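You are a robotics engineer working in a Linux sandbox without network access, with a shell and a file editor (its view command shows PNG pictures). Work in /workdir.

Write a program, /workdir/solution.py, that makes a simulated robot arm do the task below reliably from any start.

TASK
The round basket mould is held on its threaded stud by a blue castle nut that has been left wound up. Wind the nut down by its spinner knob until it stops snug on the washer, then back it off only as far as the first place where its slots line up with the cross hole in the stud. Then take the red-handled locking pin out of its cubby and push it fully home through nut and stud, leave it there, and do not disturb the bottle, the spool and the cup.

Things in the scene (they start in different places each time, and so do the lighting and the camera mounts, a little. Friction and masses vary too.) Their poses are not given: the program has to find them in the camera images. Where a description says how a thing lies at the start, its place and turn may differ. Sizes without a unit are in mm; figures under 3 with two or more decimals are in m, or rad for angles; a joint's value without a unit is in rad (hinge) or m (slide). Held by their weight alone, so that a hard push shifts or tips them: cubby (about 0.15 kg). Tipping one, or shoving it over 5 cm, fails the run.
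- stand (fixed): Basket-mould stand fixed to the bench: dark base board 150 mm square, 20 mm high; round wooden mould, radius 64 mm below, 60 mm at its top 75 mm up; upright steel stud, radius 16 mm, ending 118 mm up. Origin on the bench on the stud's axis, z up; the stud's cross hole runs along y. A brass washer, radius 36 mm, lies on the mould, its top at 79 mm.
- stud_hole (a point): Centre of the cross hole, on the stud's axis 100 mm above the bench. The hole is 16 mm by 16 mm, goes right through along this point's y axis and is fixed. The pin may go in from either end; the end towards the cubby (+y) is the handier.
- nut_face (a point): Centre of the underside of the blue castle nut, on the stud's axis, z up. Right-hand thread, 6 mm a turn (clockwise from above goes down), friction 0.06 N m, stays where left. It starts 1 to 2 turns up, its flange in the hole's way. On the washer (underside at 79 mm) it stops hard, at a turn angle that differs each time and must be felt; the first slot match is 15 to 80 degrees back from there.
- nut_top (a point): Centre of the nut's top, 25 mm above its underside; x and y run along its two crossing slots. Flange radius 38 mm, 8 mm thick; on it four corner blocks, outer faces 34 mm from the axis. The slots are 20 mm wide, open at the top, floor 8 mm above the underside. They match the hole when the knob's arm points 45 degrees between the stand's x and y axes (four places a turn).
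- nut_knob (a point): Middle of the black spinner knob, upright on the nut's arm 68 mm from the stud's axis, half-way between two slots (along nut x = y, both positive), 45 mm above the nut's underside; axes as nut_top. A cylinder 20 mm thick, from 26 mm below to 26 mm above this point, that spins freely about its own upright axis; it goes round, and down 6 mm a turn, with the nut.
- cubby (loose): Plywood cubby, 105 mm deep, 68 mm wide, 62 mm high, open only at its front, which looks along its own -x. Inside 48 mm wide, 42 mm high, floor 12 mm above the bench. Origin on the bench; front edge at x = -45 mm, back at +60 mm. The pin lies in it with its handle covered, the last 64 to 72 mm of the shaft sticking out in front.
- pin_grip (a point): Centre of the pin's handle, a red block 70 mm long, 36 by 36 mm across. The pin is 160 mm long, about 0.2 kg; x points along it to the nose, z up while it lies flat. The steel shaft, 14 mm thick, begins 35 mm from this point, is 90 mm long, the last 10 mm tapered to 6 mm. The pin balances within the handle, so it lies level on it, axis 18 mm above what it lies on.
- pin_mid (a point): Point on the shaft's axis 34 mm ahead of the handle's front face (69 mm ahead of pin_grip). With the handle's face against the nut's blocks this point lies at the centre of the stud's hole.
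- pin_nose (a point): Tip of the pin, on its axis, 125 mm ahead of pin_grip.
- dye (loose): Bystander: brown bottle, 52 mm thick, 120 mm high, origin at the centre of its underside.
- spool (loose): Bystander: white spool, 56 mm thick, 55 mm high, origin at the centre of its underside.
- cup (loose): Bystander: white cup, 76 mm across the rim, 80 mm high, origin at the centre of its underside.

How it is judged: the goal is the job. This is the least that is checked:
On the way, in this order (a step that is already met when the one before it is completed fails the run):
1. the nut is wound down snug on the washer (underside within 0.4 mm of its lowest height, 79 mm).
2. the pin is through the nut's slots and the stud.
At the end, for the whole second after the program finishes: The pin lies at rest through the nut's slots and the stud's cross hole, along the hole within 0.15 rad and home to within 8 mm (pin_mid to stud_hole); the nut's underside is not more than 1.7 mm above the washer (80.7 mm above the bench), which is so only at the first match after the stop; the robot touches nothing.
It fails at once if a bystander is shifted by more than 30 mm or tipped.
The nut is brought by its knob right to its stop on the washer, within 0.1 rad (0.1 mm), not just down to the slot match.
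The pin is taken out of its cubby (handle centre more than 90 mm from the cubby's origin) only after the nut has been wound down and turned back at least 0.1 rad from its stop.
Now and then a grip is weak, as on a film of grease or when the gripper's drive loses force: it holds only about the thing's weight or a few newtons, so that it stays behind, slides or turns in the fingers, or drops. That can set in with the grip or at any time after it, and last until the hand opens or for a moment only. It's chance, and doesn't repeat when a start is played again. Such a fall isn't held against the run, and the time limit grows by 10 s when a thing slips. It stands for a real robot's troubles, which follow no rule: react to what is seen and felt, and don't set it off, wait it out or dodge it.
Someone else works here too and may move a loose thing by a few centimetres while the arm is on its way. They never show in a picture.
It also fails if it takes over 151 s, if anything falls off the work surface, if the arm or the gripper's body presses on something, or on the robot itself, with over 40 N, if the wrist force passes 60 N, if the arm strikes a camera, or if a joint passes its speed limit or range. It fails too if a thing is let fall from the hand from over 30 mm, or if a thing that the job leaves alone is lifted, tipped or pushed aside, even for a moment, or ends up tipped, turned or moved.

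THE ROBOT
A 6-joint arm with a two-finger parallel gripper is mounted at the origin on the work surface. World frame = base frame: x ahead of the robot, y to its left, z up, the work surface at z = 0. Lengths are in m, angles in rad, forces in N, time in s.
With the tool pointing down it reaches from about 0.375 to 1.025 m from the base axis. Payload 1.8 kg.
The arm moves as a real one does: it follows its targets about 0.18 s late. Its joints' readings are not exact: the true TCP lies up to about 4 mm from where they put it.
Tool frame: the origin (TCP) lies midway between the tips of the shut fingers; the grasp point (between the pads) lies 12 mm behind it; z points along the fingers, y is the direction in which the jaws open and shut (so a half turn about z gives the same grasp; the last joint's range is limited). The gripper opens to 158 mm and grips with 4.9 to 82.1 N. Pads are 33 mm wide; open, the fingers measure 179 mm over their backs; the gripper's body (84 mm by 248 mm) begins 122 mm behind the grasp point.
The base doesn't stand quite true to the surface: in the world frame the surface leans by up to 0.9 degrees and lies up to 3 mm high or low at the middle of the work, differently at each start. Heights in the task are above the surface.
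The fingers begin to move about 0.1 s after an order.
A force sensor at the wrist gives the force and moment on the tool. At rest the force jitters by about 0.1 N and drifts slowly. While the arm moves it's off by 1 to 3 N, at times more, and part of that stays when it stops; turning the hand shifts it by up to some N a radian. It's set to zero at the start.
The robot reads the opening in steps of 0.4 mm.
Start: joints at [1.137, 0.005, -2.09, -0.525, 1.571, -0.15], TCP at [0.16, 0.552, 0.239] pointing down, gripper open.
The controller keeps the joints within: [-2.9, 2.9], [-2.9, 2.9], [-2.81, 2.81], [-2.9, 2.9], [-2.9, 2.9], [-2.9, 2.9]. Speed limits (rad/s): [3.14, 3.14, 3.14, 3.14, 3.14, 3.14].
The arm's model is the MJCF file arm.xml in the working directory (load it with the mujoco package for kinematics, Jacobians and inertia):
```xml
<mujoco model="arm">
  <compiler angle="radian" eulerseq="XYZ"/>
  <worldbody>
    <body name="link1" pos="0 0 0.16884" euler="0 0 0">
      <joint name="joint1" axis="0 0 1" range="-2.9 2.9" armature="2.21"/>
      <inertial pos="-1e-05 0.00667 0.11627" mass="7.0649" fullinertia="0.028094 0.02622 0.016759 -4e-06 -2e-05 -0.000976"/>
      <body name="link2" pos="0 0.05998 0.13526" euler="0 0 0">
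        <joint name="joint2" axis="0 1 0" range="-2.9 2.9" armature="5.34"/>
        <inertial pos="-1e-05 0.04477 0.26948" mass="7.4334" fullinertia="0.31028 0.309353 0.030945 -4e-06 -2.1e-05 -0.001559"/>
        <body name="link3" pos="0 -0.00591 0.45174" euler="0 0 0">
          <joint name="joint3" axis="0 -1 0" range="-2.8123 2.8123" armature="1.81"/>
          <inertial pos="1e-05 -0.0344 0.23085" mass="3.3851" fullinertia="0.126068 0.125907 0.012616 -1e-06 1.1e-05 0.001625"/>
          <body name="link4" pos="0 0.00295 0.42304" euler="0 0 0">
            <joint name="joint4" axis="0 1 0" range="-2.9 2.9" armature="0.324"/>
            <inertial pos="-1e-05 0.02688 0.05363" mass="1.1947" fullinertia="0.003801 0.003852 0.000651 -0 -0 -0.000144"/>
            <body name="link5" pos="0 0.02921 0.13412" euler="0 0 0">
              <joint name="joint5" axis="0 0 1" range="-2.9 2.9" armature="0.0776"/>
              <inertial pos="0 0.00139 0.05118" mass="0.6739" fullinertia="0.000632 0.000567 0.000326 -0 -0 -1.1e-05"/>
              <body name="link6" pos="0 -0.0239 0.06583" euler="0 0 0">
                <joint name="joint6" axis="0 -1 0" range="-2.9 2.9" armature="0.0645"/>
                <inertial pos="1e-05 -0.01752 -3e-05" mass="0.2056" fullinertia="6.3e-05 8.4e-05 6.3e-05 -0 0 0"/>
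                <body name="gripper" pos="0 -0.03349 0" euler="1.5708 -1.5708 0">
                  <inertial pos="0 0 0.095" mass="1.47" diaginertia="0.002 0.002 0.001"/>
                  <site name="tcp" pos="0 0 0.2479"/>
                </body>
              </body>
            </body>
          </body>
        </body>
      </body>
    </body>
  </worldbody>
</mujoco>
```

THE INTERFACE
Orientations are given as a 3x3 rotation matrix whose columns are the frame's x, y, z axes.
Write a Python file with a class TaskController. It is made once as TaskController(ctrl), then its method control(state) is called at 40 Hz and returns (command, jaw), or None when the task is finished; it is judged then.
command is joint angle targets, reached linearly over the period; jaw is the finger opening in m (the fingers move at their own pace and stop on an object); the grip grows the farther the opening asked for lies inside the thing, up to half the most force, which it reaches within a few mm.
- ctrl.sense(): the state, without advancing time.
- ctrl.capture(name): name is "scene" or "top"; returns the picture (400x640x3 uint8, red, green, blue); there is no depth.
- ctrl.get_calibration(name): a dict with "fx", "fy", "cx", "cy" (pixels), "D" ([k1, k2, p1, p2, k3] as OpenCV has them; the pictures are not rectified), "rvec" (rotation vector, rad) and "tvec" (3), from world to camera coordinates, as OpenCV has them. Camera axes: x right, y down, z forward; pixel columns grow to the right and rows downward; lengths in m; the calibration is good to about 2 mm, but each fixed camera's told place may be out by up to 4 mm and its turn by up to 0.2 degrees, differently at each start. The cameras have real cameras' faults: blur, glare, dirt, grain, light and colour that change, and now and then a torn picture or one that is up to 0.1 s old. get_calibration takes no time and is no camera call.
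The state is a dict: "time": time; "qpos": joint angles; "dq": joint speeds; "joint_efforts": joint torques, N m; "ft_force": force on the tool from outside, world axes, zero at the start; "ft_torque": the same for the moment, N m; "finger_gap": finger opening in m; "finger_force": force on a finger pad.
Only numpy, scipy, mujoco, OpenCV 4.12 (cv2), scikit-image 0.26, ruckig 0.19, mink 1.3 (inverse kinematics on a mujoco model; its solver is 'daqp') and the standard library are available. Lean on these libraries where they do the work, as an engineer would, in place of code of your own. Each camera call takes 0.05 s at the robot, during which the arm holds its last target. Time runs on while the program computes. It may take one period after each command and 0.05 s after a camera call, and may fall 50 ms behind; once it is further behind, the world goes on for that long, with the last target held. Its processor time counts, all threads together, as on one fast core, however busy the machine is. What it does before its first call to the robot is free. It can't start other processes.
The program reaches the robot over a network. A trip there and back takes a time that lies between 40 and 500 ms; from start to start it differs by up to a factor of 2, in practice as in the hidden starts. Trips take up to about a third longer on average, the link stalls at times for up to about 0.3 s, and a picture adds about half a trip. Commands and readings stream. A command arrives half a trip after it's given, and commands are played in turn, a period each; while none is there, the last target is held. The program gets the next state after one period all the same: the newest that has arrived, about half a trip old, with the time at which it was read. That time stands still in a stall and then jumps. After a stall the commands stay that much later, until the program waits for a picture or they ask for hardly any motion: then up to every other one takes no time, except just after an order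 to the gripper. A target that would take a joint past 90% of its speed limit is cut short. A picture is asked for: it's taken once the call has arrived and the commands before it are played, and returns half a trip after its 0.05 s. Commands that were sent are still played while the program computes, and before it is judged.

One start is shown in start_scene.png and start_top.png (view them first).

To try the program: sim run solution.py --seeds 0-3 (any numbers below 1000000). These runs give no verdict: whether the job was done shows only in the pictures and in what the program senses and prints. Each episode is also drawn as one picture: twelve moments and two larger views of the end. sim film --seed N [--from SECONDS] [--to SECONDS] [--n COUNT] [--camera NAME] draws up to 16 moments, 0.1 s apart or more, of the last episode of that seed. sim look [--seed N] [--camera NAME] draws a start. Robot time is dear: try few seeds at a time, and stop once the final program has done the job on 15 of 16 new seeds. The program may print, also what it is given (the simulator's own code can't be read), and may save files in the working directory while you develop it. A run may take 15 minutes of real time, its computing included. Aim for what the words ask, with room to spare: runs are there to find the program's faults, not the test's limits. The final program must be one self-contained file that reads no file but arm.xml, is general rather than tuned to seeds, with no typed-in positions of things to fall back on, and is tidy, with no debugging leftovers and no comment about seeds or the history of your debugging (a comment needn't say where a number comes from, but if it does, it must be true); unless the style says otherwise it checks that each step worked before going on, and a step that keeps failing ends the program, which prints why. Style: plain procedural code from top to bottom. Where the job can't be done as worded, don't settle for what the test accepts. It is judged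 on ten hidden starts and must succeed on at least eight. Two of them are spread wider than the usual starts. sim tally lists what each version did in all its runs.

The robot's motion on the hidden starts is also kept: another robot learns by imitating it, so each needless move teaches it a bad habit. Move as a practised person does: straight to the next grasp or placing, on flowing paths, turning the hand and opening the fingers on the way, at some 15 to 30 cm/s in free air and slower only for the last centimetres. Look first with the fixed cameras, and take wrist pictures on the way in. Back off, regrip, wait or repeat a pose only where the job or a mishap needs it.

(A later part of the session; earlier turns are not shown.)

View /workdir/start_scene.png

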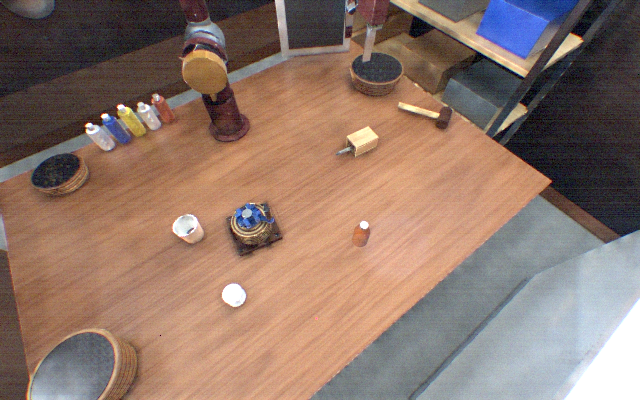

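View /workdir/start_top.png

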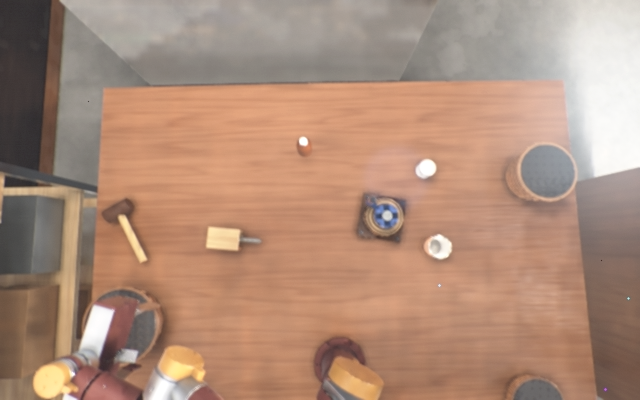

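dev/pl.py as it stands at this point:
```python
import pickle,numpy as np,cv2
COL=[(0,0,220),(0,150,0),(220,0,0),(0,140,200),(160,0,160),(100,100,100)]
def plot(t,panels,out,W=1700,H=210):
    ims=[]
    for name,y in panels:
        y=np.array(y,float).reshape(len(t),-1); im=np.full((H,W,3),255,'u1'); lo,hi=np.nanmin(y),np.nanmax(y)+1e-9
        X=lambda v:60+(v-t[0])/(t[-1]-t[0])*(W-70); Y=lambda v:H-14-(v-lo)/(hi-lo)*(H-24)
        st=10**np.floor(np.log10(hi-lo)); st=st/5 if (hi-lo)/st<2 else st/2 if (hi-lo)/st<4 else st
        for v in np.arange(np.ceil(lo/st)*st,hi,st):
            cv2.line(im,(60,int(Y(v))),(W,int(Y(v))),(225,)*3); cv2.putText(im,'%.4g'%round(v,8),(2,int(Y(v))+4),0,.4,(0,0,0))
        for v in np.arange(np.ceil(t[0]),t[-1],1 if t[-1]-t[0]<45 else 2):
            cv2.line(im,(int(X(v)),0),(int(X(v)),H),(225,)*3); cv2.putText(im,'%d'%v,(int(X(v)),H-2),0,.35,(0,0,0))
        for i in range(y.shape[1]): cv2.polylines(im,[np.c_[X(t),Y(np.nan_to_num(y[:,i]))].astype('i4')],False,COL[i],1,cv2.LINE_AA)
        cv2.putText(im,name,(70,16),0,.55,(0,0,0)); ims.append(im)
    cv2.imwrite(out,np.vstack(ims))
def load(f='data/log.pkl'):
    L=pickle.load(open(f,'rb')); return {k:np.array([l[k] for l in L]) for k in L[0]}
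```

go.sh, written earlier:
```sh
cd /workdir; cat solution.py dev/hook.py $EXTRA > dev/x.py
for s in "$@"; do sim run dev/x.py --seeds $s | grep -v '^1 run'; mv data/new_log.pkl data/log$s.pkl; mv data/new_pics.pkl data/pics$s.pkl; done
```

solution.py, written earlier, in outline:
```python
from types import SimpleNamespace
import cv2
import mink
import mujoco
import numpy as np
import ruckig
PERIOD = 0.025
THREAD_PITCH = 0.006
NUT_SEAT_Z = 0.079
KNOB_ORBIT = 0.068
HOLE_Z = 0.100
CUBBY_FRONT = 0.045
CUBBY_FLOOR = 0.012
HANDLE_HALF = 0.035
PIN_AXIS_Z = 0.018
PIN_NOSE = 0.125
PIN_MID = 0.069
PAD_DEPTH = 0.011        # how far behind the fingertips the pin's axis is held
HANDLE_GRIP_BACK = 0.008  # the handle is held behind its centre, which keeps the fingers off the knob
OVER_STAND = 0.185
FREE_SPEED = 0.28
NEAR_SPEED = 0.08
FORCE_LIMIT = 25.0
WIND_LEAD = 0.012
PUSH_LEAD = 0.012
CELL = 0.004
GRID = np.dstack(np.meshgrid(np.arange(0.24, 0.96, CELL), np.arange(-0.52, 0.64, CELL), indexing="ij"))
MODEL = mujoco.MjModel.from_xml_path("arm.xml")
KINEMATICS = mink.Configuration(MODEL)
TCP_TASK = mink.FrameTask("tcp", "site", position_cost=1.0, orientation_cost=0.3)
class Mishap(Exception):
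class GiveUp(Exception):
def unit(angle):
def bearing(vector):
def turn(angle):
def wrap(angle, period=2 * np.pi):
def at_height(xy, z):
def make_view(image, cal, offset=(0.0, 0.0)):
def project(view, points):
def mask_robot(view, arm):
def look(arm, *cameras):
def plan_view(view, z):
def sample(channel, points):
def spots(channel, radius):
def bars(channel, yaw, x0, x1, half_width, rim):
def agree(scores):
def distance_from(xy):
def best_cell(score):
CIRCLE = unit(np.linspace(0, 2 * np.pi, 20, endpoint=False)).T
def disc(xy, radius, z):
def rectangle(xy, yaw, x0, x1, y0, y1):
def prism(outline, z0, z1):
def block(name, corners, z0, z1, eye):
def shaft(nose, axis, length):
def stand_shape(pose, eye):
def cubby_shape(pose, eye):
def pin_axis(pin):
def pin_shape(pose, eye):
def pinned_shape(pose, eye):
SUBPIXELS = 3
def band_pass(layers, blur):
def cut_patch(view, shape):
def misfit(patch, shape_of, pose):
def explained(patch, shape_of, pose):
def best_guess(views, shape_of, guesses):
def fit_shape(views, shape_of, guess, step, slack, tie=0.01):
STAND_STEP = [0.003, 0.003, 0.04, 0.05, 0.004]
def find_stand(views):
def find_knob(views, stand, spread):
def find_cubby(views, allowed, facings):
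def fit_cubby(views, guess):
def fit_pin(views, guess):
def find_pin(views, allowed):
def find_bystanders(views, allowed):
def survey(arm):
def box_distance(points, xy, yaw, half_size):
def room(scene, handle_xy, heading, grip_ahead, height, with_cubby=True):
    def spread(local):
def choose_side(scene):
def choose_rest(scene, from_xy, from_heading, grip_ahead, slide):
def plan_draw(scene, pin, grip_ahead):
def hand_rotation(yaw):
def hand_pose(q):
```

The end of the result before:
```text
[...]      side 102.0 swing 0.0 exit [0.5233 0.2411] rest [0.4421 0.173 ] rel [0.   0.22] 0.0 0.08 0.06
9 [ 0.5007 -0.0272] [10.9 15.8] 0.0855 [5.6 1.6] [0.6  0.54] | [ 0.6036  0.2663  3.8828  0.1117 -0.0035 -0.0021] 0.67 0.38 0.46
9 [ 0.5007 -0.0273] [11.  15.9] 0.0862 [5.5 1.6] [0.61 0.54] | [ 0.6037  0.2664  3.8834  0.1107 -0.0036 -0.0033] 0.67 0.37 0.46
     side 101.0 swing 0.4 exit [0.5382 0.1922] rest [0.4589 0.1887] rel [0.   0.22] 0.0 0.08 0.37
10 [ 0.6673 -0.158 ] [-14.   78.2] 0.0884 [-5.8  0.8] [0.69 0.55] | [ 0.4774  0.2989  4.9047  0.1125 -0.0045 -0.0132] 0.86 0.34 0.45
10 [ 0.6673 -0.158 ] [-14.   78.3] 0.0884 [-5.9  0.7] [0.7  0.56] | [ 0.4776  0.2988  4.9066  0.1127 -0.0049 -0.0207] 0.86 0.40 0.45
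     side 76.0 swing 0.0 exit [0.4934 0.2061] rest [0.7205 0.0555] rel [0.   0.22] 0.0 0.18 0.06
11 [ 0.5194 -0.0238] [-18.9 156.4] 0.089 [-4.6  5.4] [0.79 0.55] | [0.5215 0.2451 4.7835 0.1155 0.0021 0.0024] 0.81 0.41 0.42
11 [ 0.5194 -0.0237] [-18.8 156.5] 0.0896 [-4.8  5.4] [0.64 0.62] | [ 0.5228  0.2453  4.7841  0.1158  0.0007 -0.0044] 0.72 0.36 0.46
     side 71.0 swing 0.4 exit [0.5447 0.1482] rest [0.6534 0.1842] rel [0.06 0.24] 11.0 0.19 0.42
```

```bash
cd /workdir; bash dev/go.sh 1
cat > dev/show.py <<'E'
import sys; sys.path.insert(0,'dev')
from pl import *
s=sys.argv[1]; L=load(f'data/log{s}.pkl'); t=L['time']
m=(t>float(sys.argv[2]))&(t<float(sys.argv[3])) if len(sys.argv)>2 else t>0
P=L['cmd'][m][-1]
sp=np.linalg.norm(np.gradient(L['cmd'][:,:3],axis=0),axis=1)*40
plot(t[m],[('xy cmd/tcp',1e3*np.c_[L['cmd'][m,:2]-P[:2],L['tcp'][m,:2]-P[:2]]),('z',1e3*np.c_[L['cmd'][m,2],L['tcp'][m,2]]),('speed',sp[m]),('F',L['ft_force'][m]),('T',L['ft_torque'][m]),('gap, ff',np.c_[L['finger_gap'][m]*1e3,L['finger_force'][m]].clip(0,65))],'pics/p.png')
E
python dev/show.py 1
```

View /workdir/pics/p.png

```text
seed 1: ran (73.69 s, 1.3 s of it while the program computed)
  peaks (forces smoothed over 0.04 s; joint_speed as a share of its limit): {'wrist_N': 31.11, 'joint_speed': 0.41}
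  printed:
          find_stand (array([ 0.452 , -0.0658,  0.3154,  2.0233,  0.0859]), array([0.7581, 0.6219], dtype=float32)) cpu 0.54
          find_cubby (array([ 0.543 ,  0.3818,  4.8828,  0.1108, -0.0008, -0.0245]), np.float32(0.77085274)) cpu 0.44
      0.0-  5.4 take_knob peak 5 
      5.4- 26.5 wind_down peak 28 -7.715329349624346
       turns 1.550 true z 88.3 seen z 85.9  centre err [-2.3 -1.2] backoff deg 55.1
     26.5- 29.7 turn_to peak 29 
      0.0- 30.0 set_nut peak 29 
       match -6.753134900007352 [ 0.4495 -0.0666  0.3154 -6.7723  0.0799]
          find_knob -6.742149153004229 cpu 0.05
          choose_side 1.8862448973645782 cpu 0.00
          find_cubby (array([ 0.5399,  0.3815,  4.896 ,  0.1105, -0.0016, -0.0115]), np.float32(0.6260103)) cpu 0.09
          plan_draw (array([0.5569, 0.289 ]), np.float64(4.884497149595511), (array([0.3813, 0.1425]), np.float64(5.027837550954372), np.float64(0.14439316796490795))) cpu 0.05
          fit_pin (array([0.3821, 0.1411, 0.018 , 5.0329, 0.    ]), np.float32(0.6290989)) cpu 0.03
     32.4- 39.6 draw_pin peak 6 [0.3821 0.1411 0.018  5.0329 0.    ]
     39.6- 41.7 take_handle peak 4 
     41.7- 42.8 carry_to_hole peak 6 
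     42.8- 44.7 push_home peak 19 0.09046198110693644
       end tcp [0.4023 0.0941 0.0951 1.8954] F [-3.8 18.1  2.6]
    With the pin: the pin does not go into the hole; trying again.
     46.3- 52.1 lay_down peak 18 
          fit_pin (array([0.3847, 0.1447, 0.0121, 5.0504, 0.047 ]), np.float32(0.7490853)) cpu 0.04
          find_pin [0.3847 0.1447 0.0121 5.0504 0.047 ] cpu 0.18
          find_knob -6.886338485852647 cpu 0.13
     44.7- 55.2 recover peak 19 [0.3847 0.1447 0.0121 5.0504 0.047 ]
     55.2- 59.0 take_knob peak 3 
     59.0- 60.1 turn_to peak 8 
     55.2- 60.4 set_nut peak 8 
       match -6.753134900007352 [ 0.4495 -0.0666  0.3154 -6.75    0.0799]
     61.1- 64.3 take_handle peak 4 
     64.3- 65.4 carry_to_hole peak 10 
     65.4- 69.9 push_home peak 17 0.004233591525255993
       end tcp [0.4247 0.0107 0.0917 1.8858] F [-8.9 11.1  4. ]
          fit_shape (array([ 0.4502, -0.0666,  0.3154, -6.7455,  0.0799,  1.8525,  0.0029]), array([0.4608], dtype=float32)) cpu 0.15
     69.9- 71.5 leave_pin peak 31 0.0028924115390641767
    Done: the nut is set and the pin is home.
seed 1 drawn, picture: /workdir/pics/film_14_1.png
```

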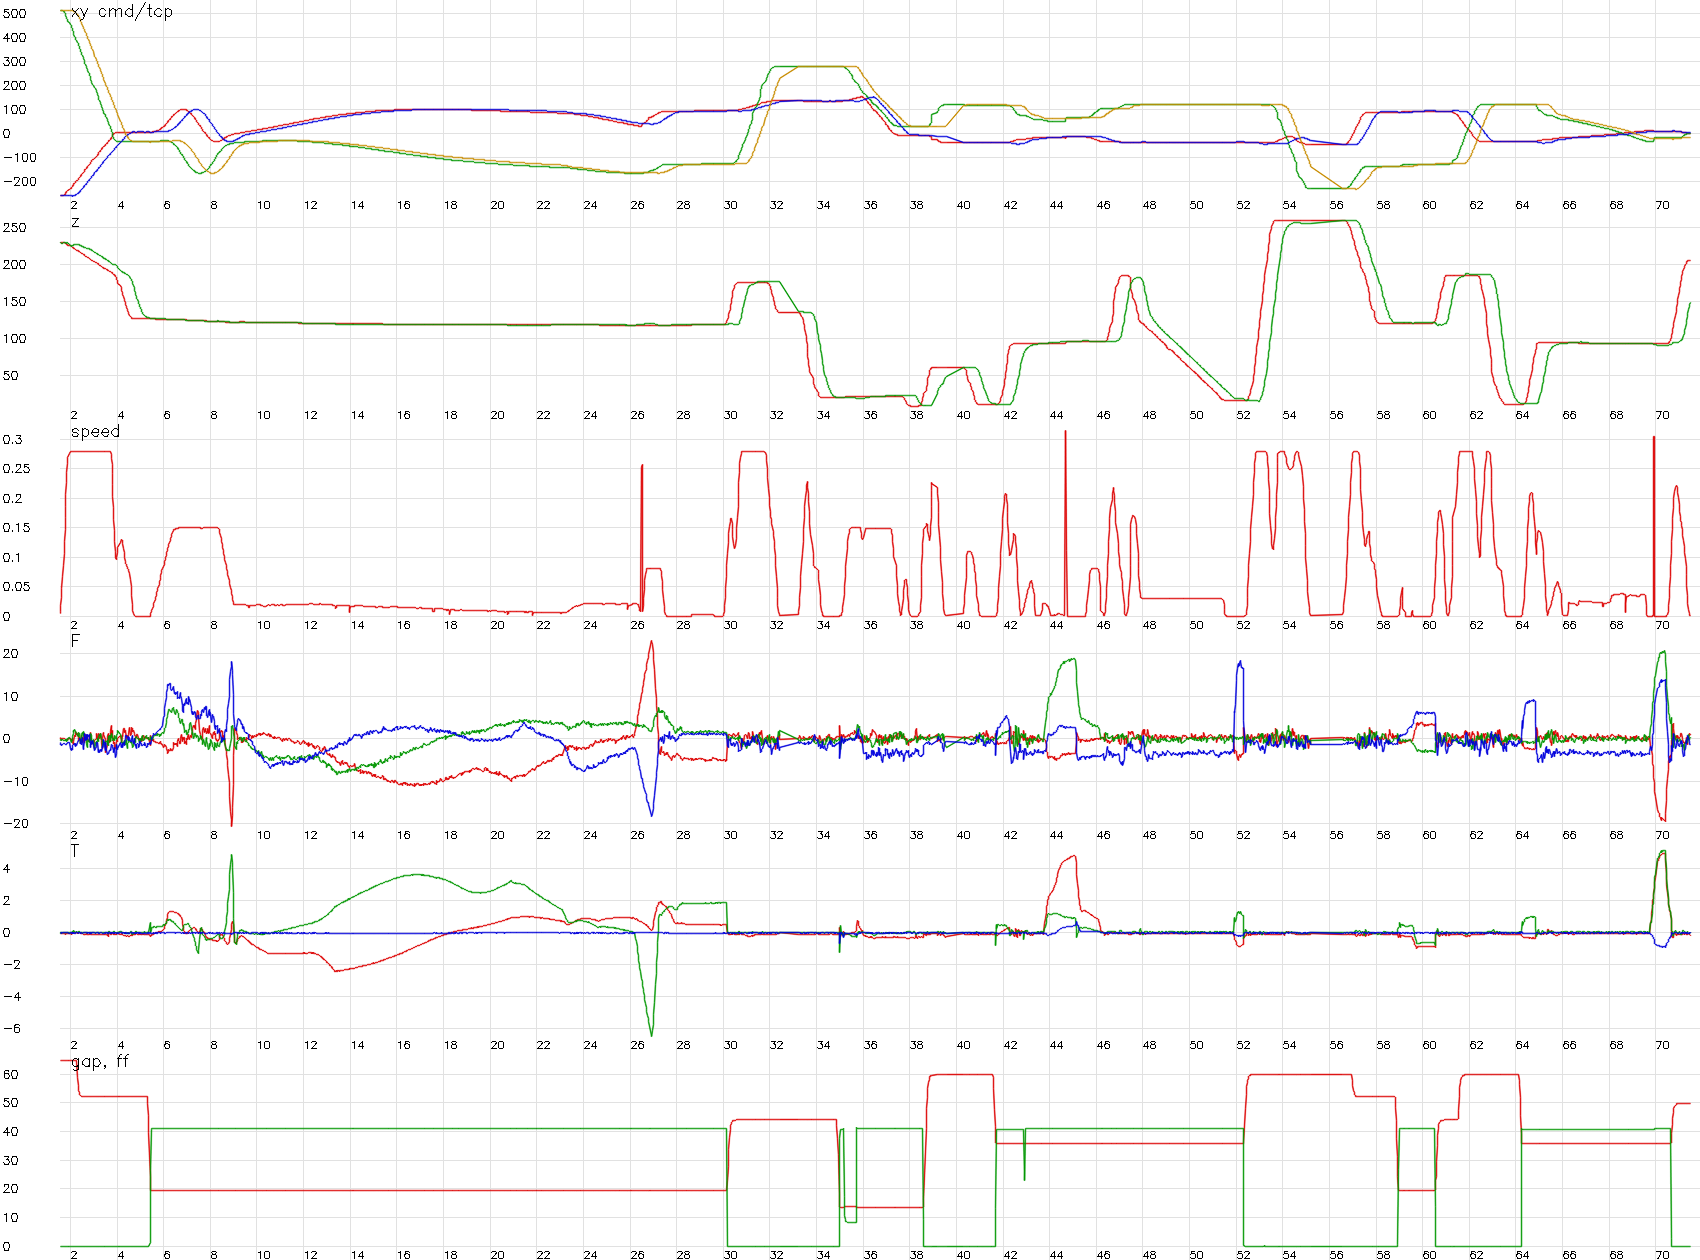

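View /workdir/pics/film_14_1.png

```bash
cd /workdir; cat > dev/wind.py <<'E'
import sys; sys.path.insert(0,'dev'); sys.path.insert(0,'.')
from pl import *
from solution import *
from scipy.optimize import least_squares
s=sys.argv[1]; L=load(f'data/log{s}.pkl'); t=L['time']
i=np.flatnonzero(L['tag']=='wind_down'); m=np.arange(i[0],i[-1]+140)
P=L['tcp'][m];C=L['cmd'][m]
c=least_squares(lambda c:np.linalg.norm(P[:len(i),:2]-c[:2],axis=1)-c[2],[*P[:,:2].mean(0),.068]).x; print(c)
a=np.unwrap(np.arctan2(*(P[:,:2]-c[:2]).T[::-1]));ac=np.unwrap(np.arctan2(*(C[:,:2]-c[:2]).T[::-1]))
F=L['ft_force'][m]; R=np.c_[np.cos(a),np.sin(a)];T=np.c_[-np.sin(a),np.cos(a)]
tilt=[]
for q in L['qpos'][m]:
    KINEMATICS.update(q); tilt.append(KINEMATICS.data.site('tcp').xmat[[2,5]].copy())
plot(t[m],[('ang',np.degrees(np.c_[ac,a])),('lead',((a-ac)*68).clip(-20,20)),('r',1e3*np.c_[np.linalg.norm(C[:,:2]-c[:2],axis=1),np.linalg.norm(P[:,:2]-c[:2],axis=1)]),('z-helix',1e3*np.c_[C[:,2]-.006*ac/2/np.pi,P[:,2]-.006*a/2/np.pi]),('Fr Ft Fz',np.c_[(F[:,:2]*R).sum(1),(F[:,:2]*T).sum(1),F[:,2]]),('tilt',1e3*np.array(tilt))],'pics/p.png')
E
python dev/wind.py 1; cp pics/p.png pics/p2.png; python dev/show.py 1 40 47;  sim film --seed 1 --from 34 --to 46 --n 12
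```

View /workdir/pics/p2.png

View /workdir/pics/p.png

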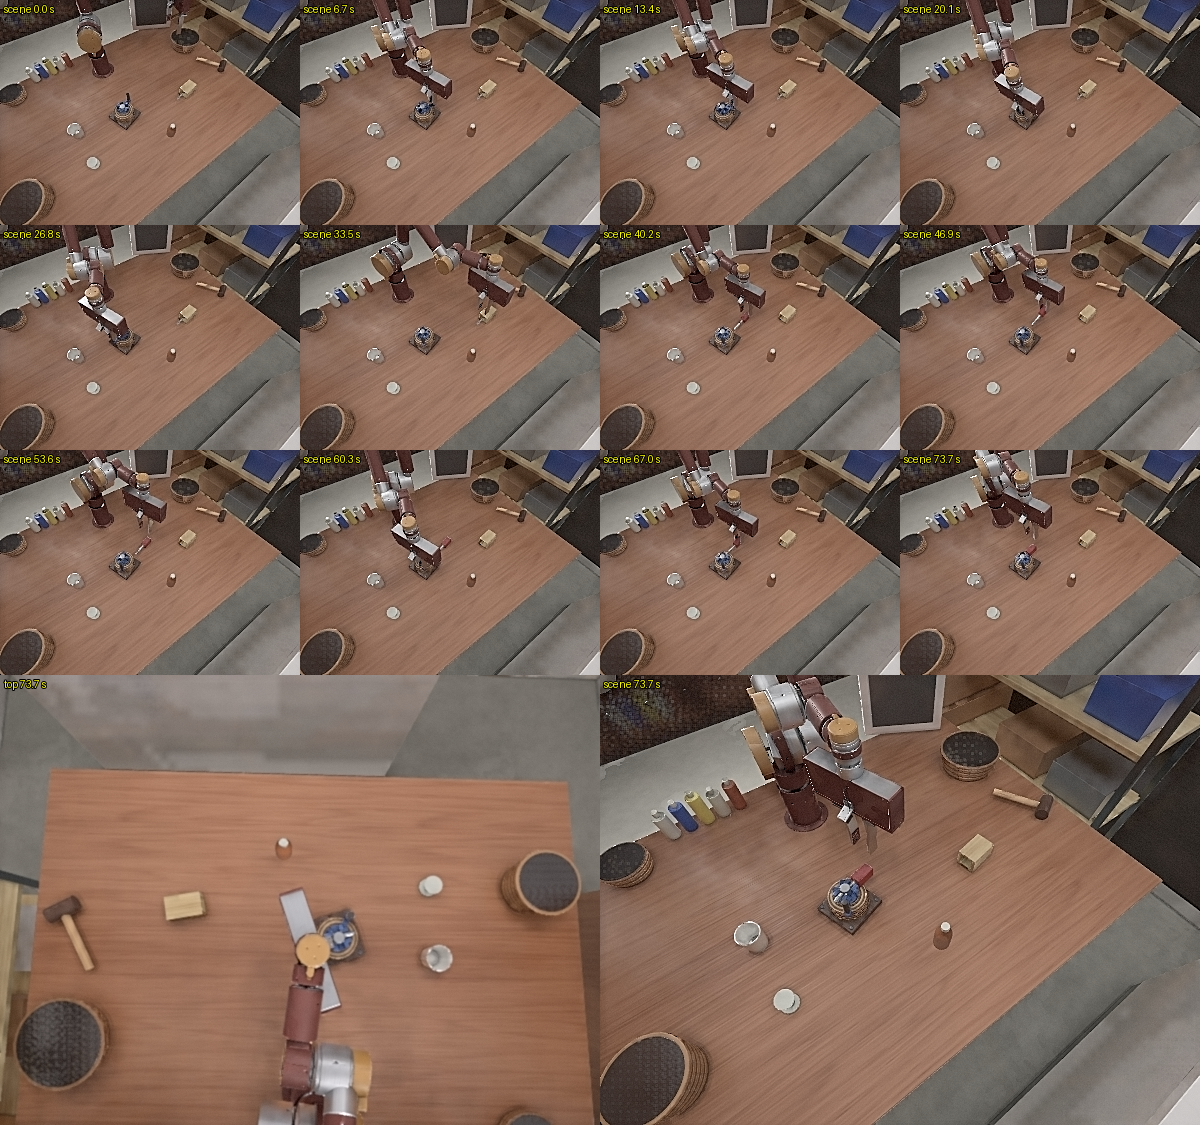

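```text
[ 0.44963063 -0.06714527  0.06803555]
picture: /workdir/pics/part_0_1.png
```

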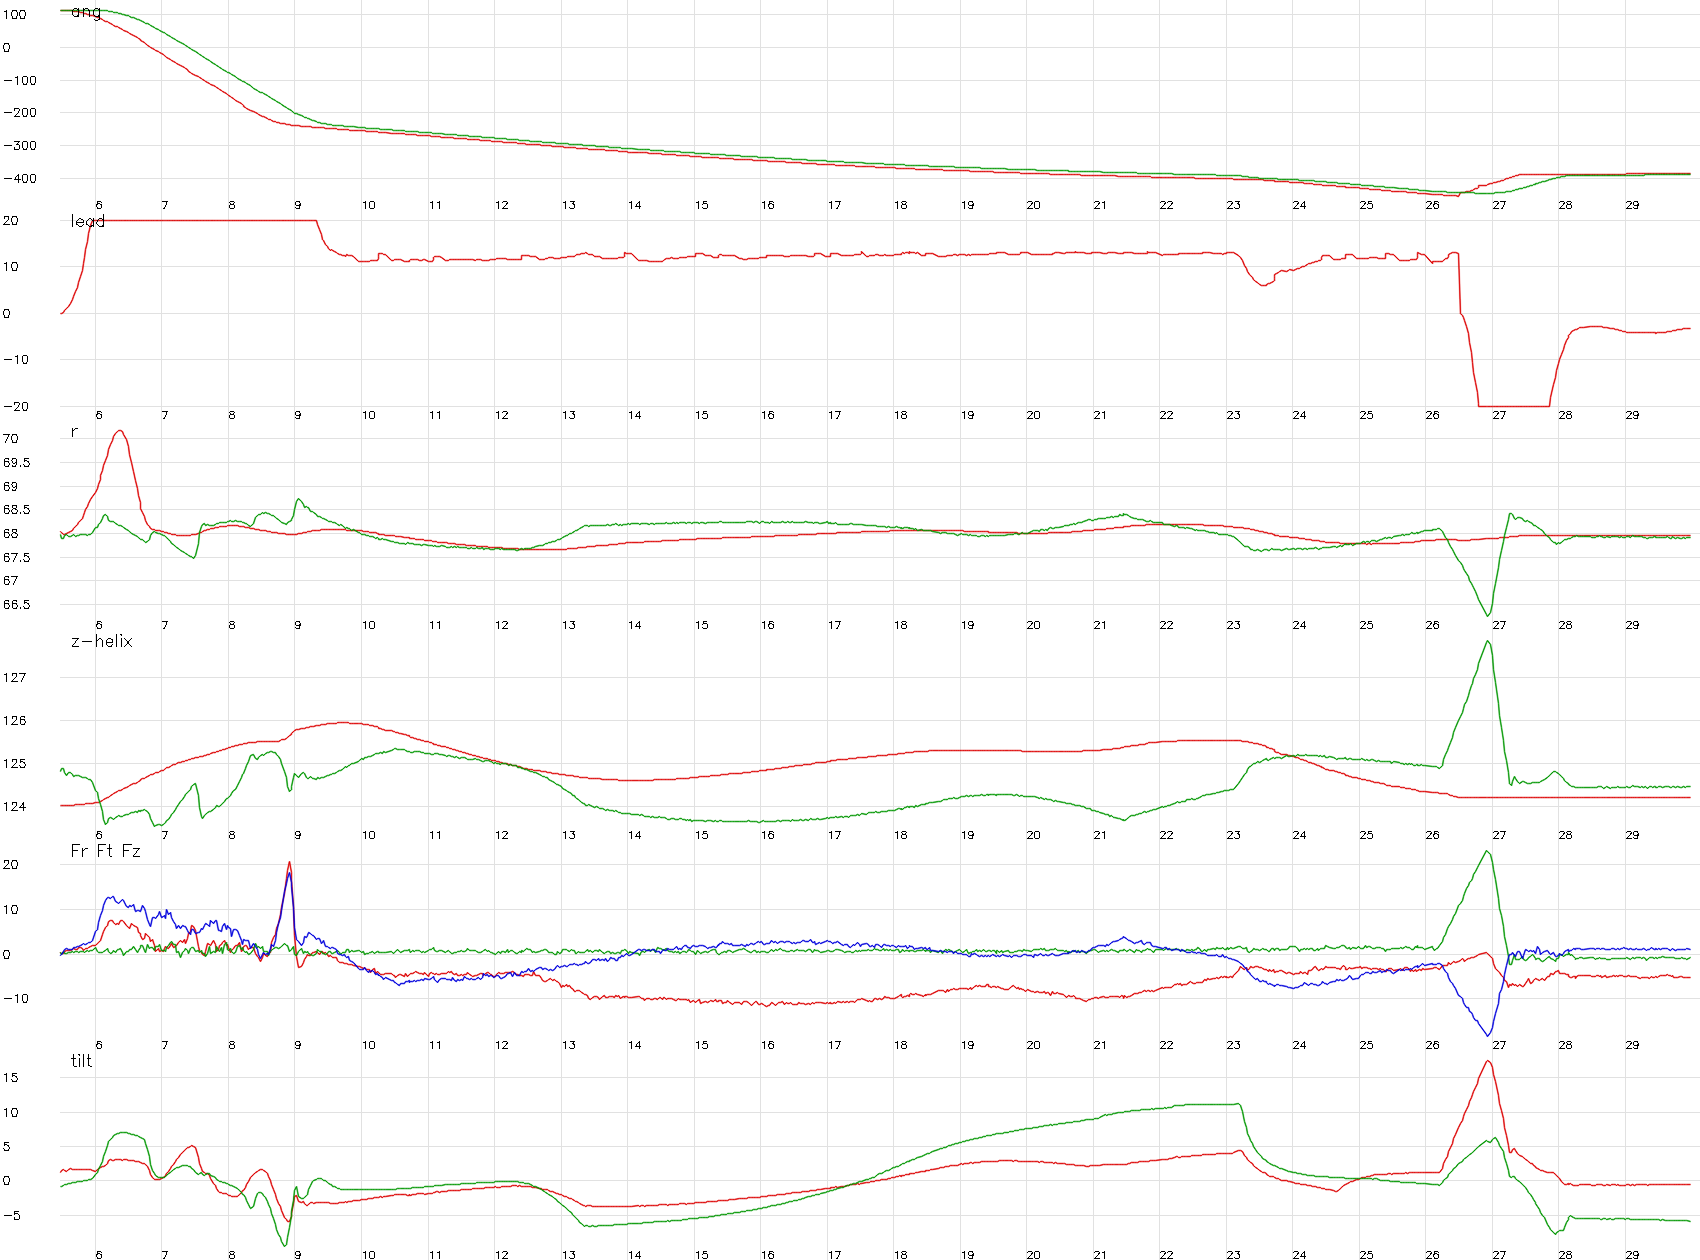

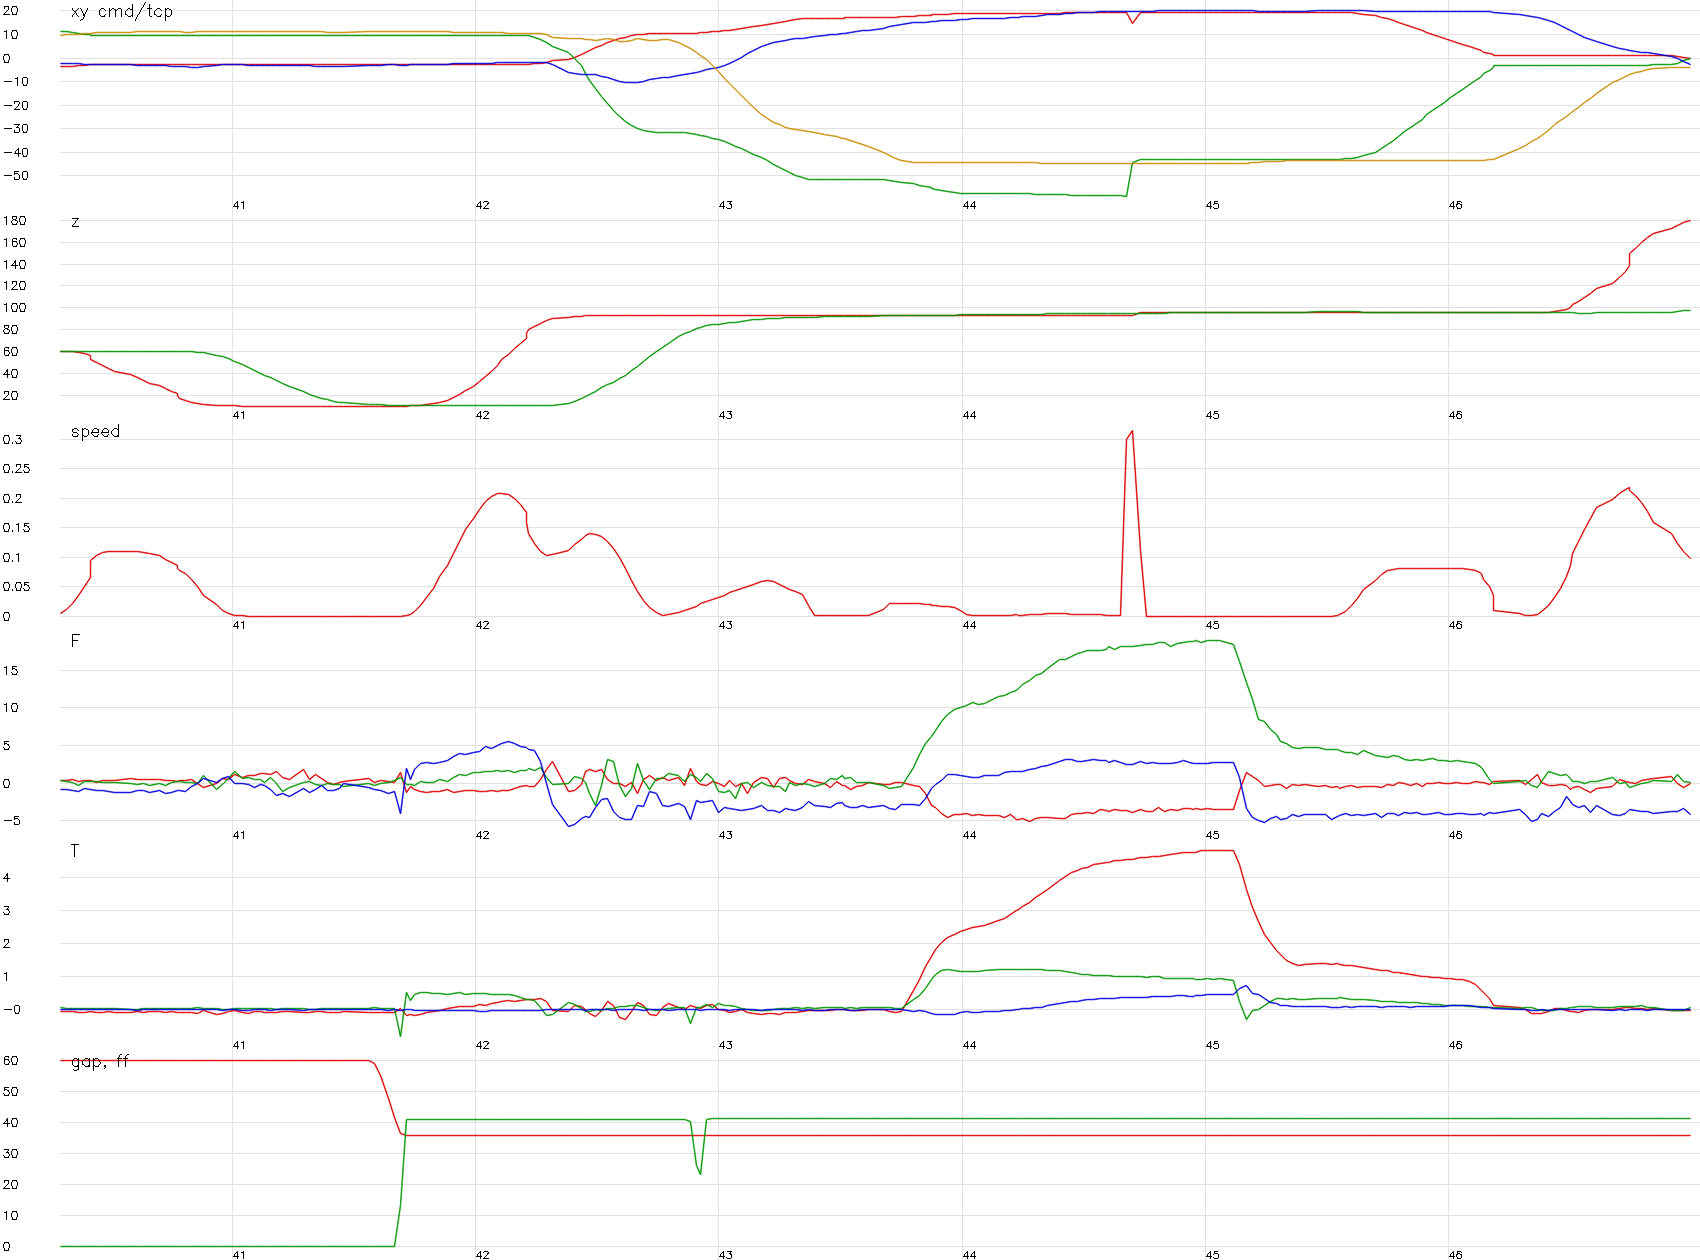

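```bash
cd /workdir; cat > dev/dev.py <<'E'
import sys; sys.path.insert(0,'dev'); sys.path.insert(0,'.')
from pl import *
s=sys.argv[1]; L=load(f'data/log{s}.pkl'); t=L['time']; C=L['cmd'];P=L['tcp']
D=[];Q=[];K=[]
for i in range(len(t)):
    lo=max(0,i-50); seg=C[lo:i+1,:3]; u=np.linspace(0,len(seg)-1,len(seg)*10)
    f=np.array([np.interp(u,np.arange(len(seg)),c) for c in seg.T]).T
    k=np.argmin(np.linalg.norm(f-P[i,:3],axis=1)); D.append(P[i,:3]-f[k]); K.append(len(seg)-1-u[k])
    Q.append(L['qpos'][i]-[np.interp(u[k],np.arange(len(seg)),c) for c in L['qc'][lo:i+1].T])
m=(t>float(sys.argv[2]))&(t<float(sys.argv[3]))
plot(t[m],[('z',1e3*np.c_[C[m,2],P[m,2]]),('dev',1e3*np.array(D)[m]),('qdev',1e3*np.array(Q)[m]),('dq',L['dq'][m]),('eff',L['joint_efforts'][m]),('F',L['ft_force'][m])],'pics/p.png')
E
python dev/dev.py 1 29 45
```

View /workdir/pics/p.png

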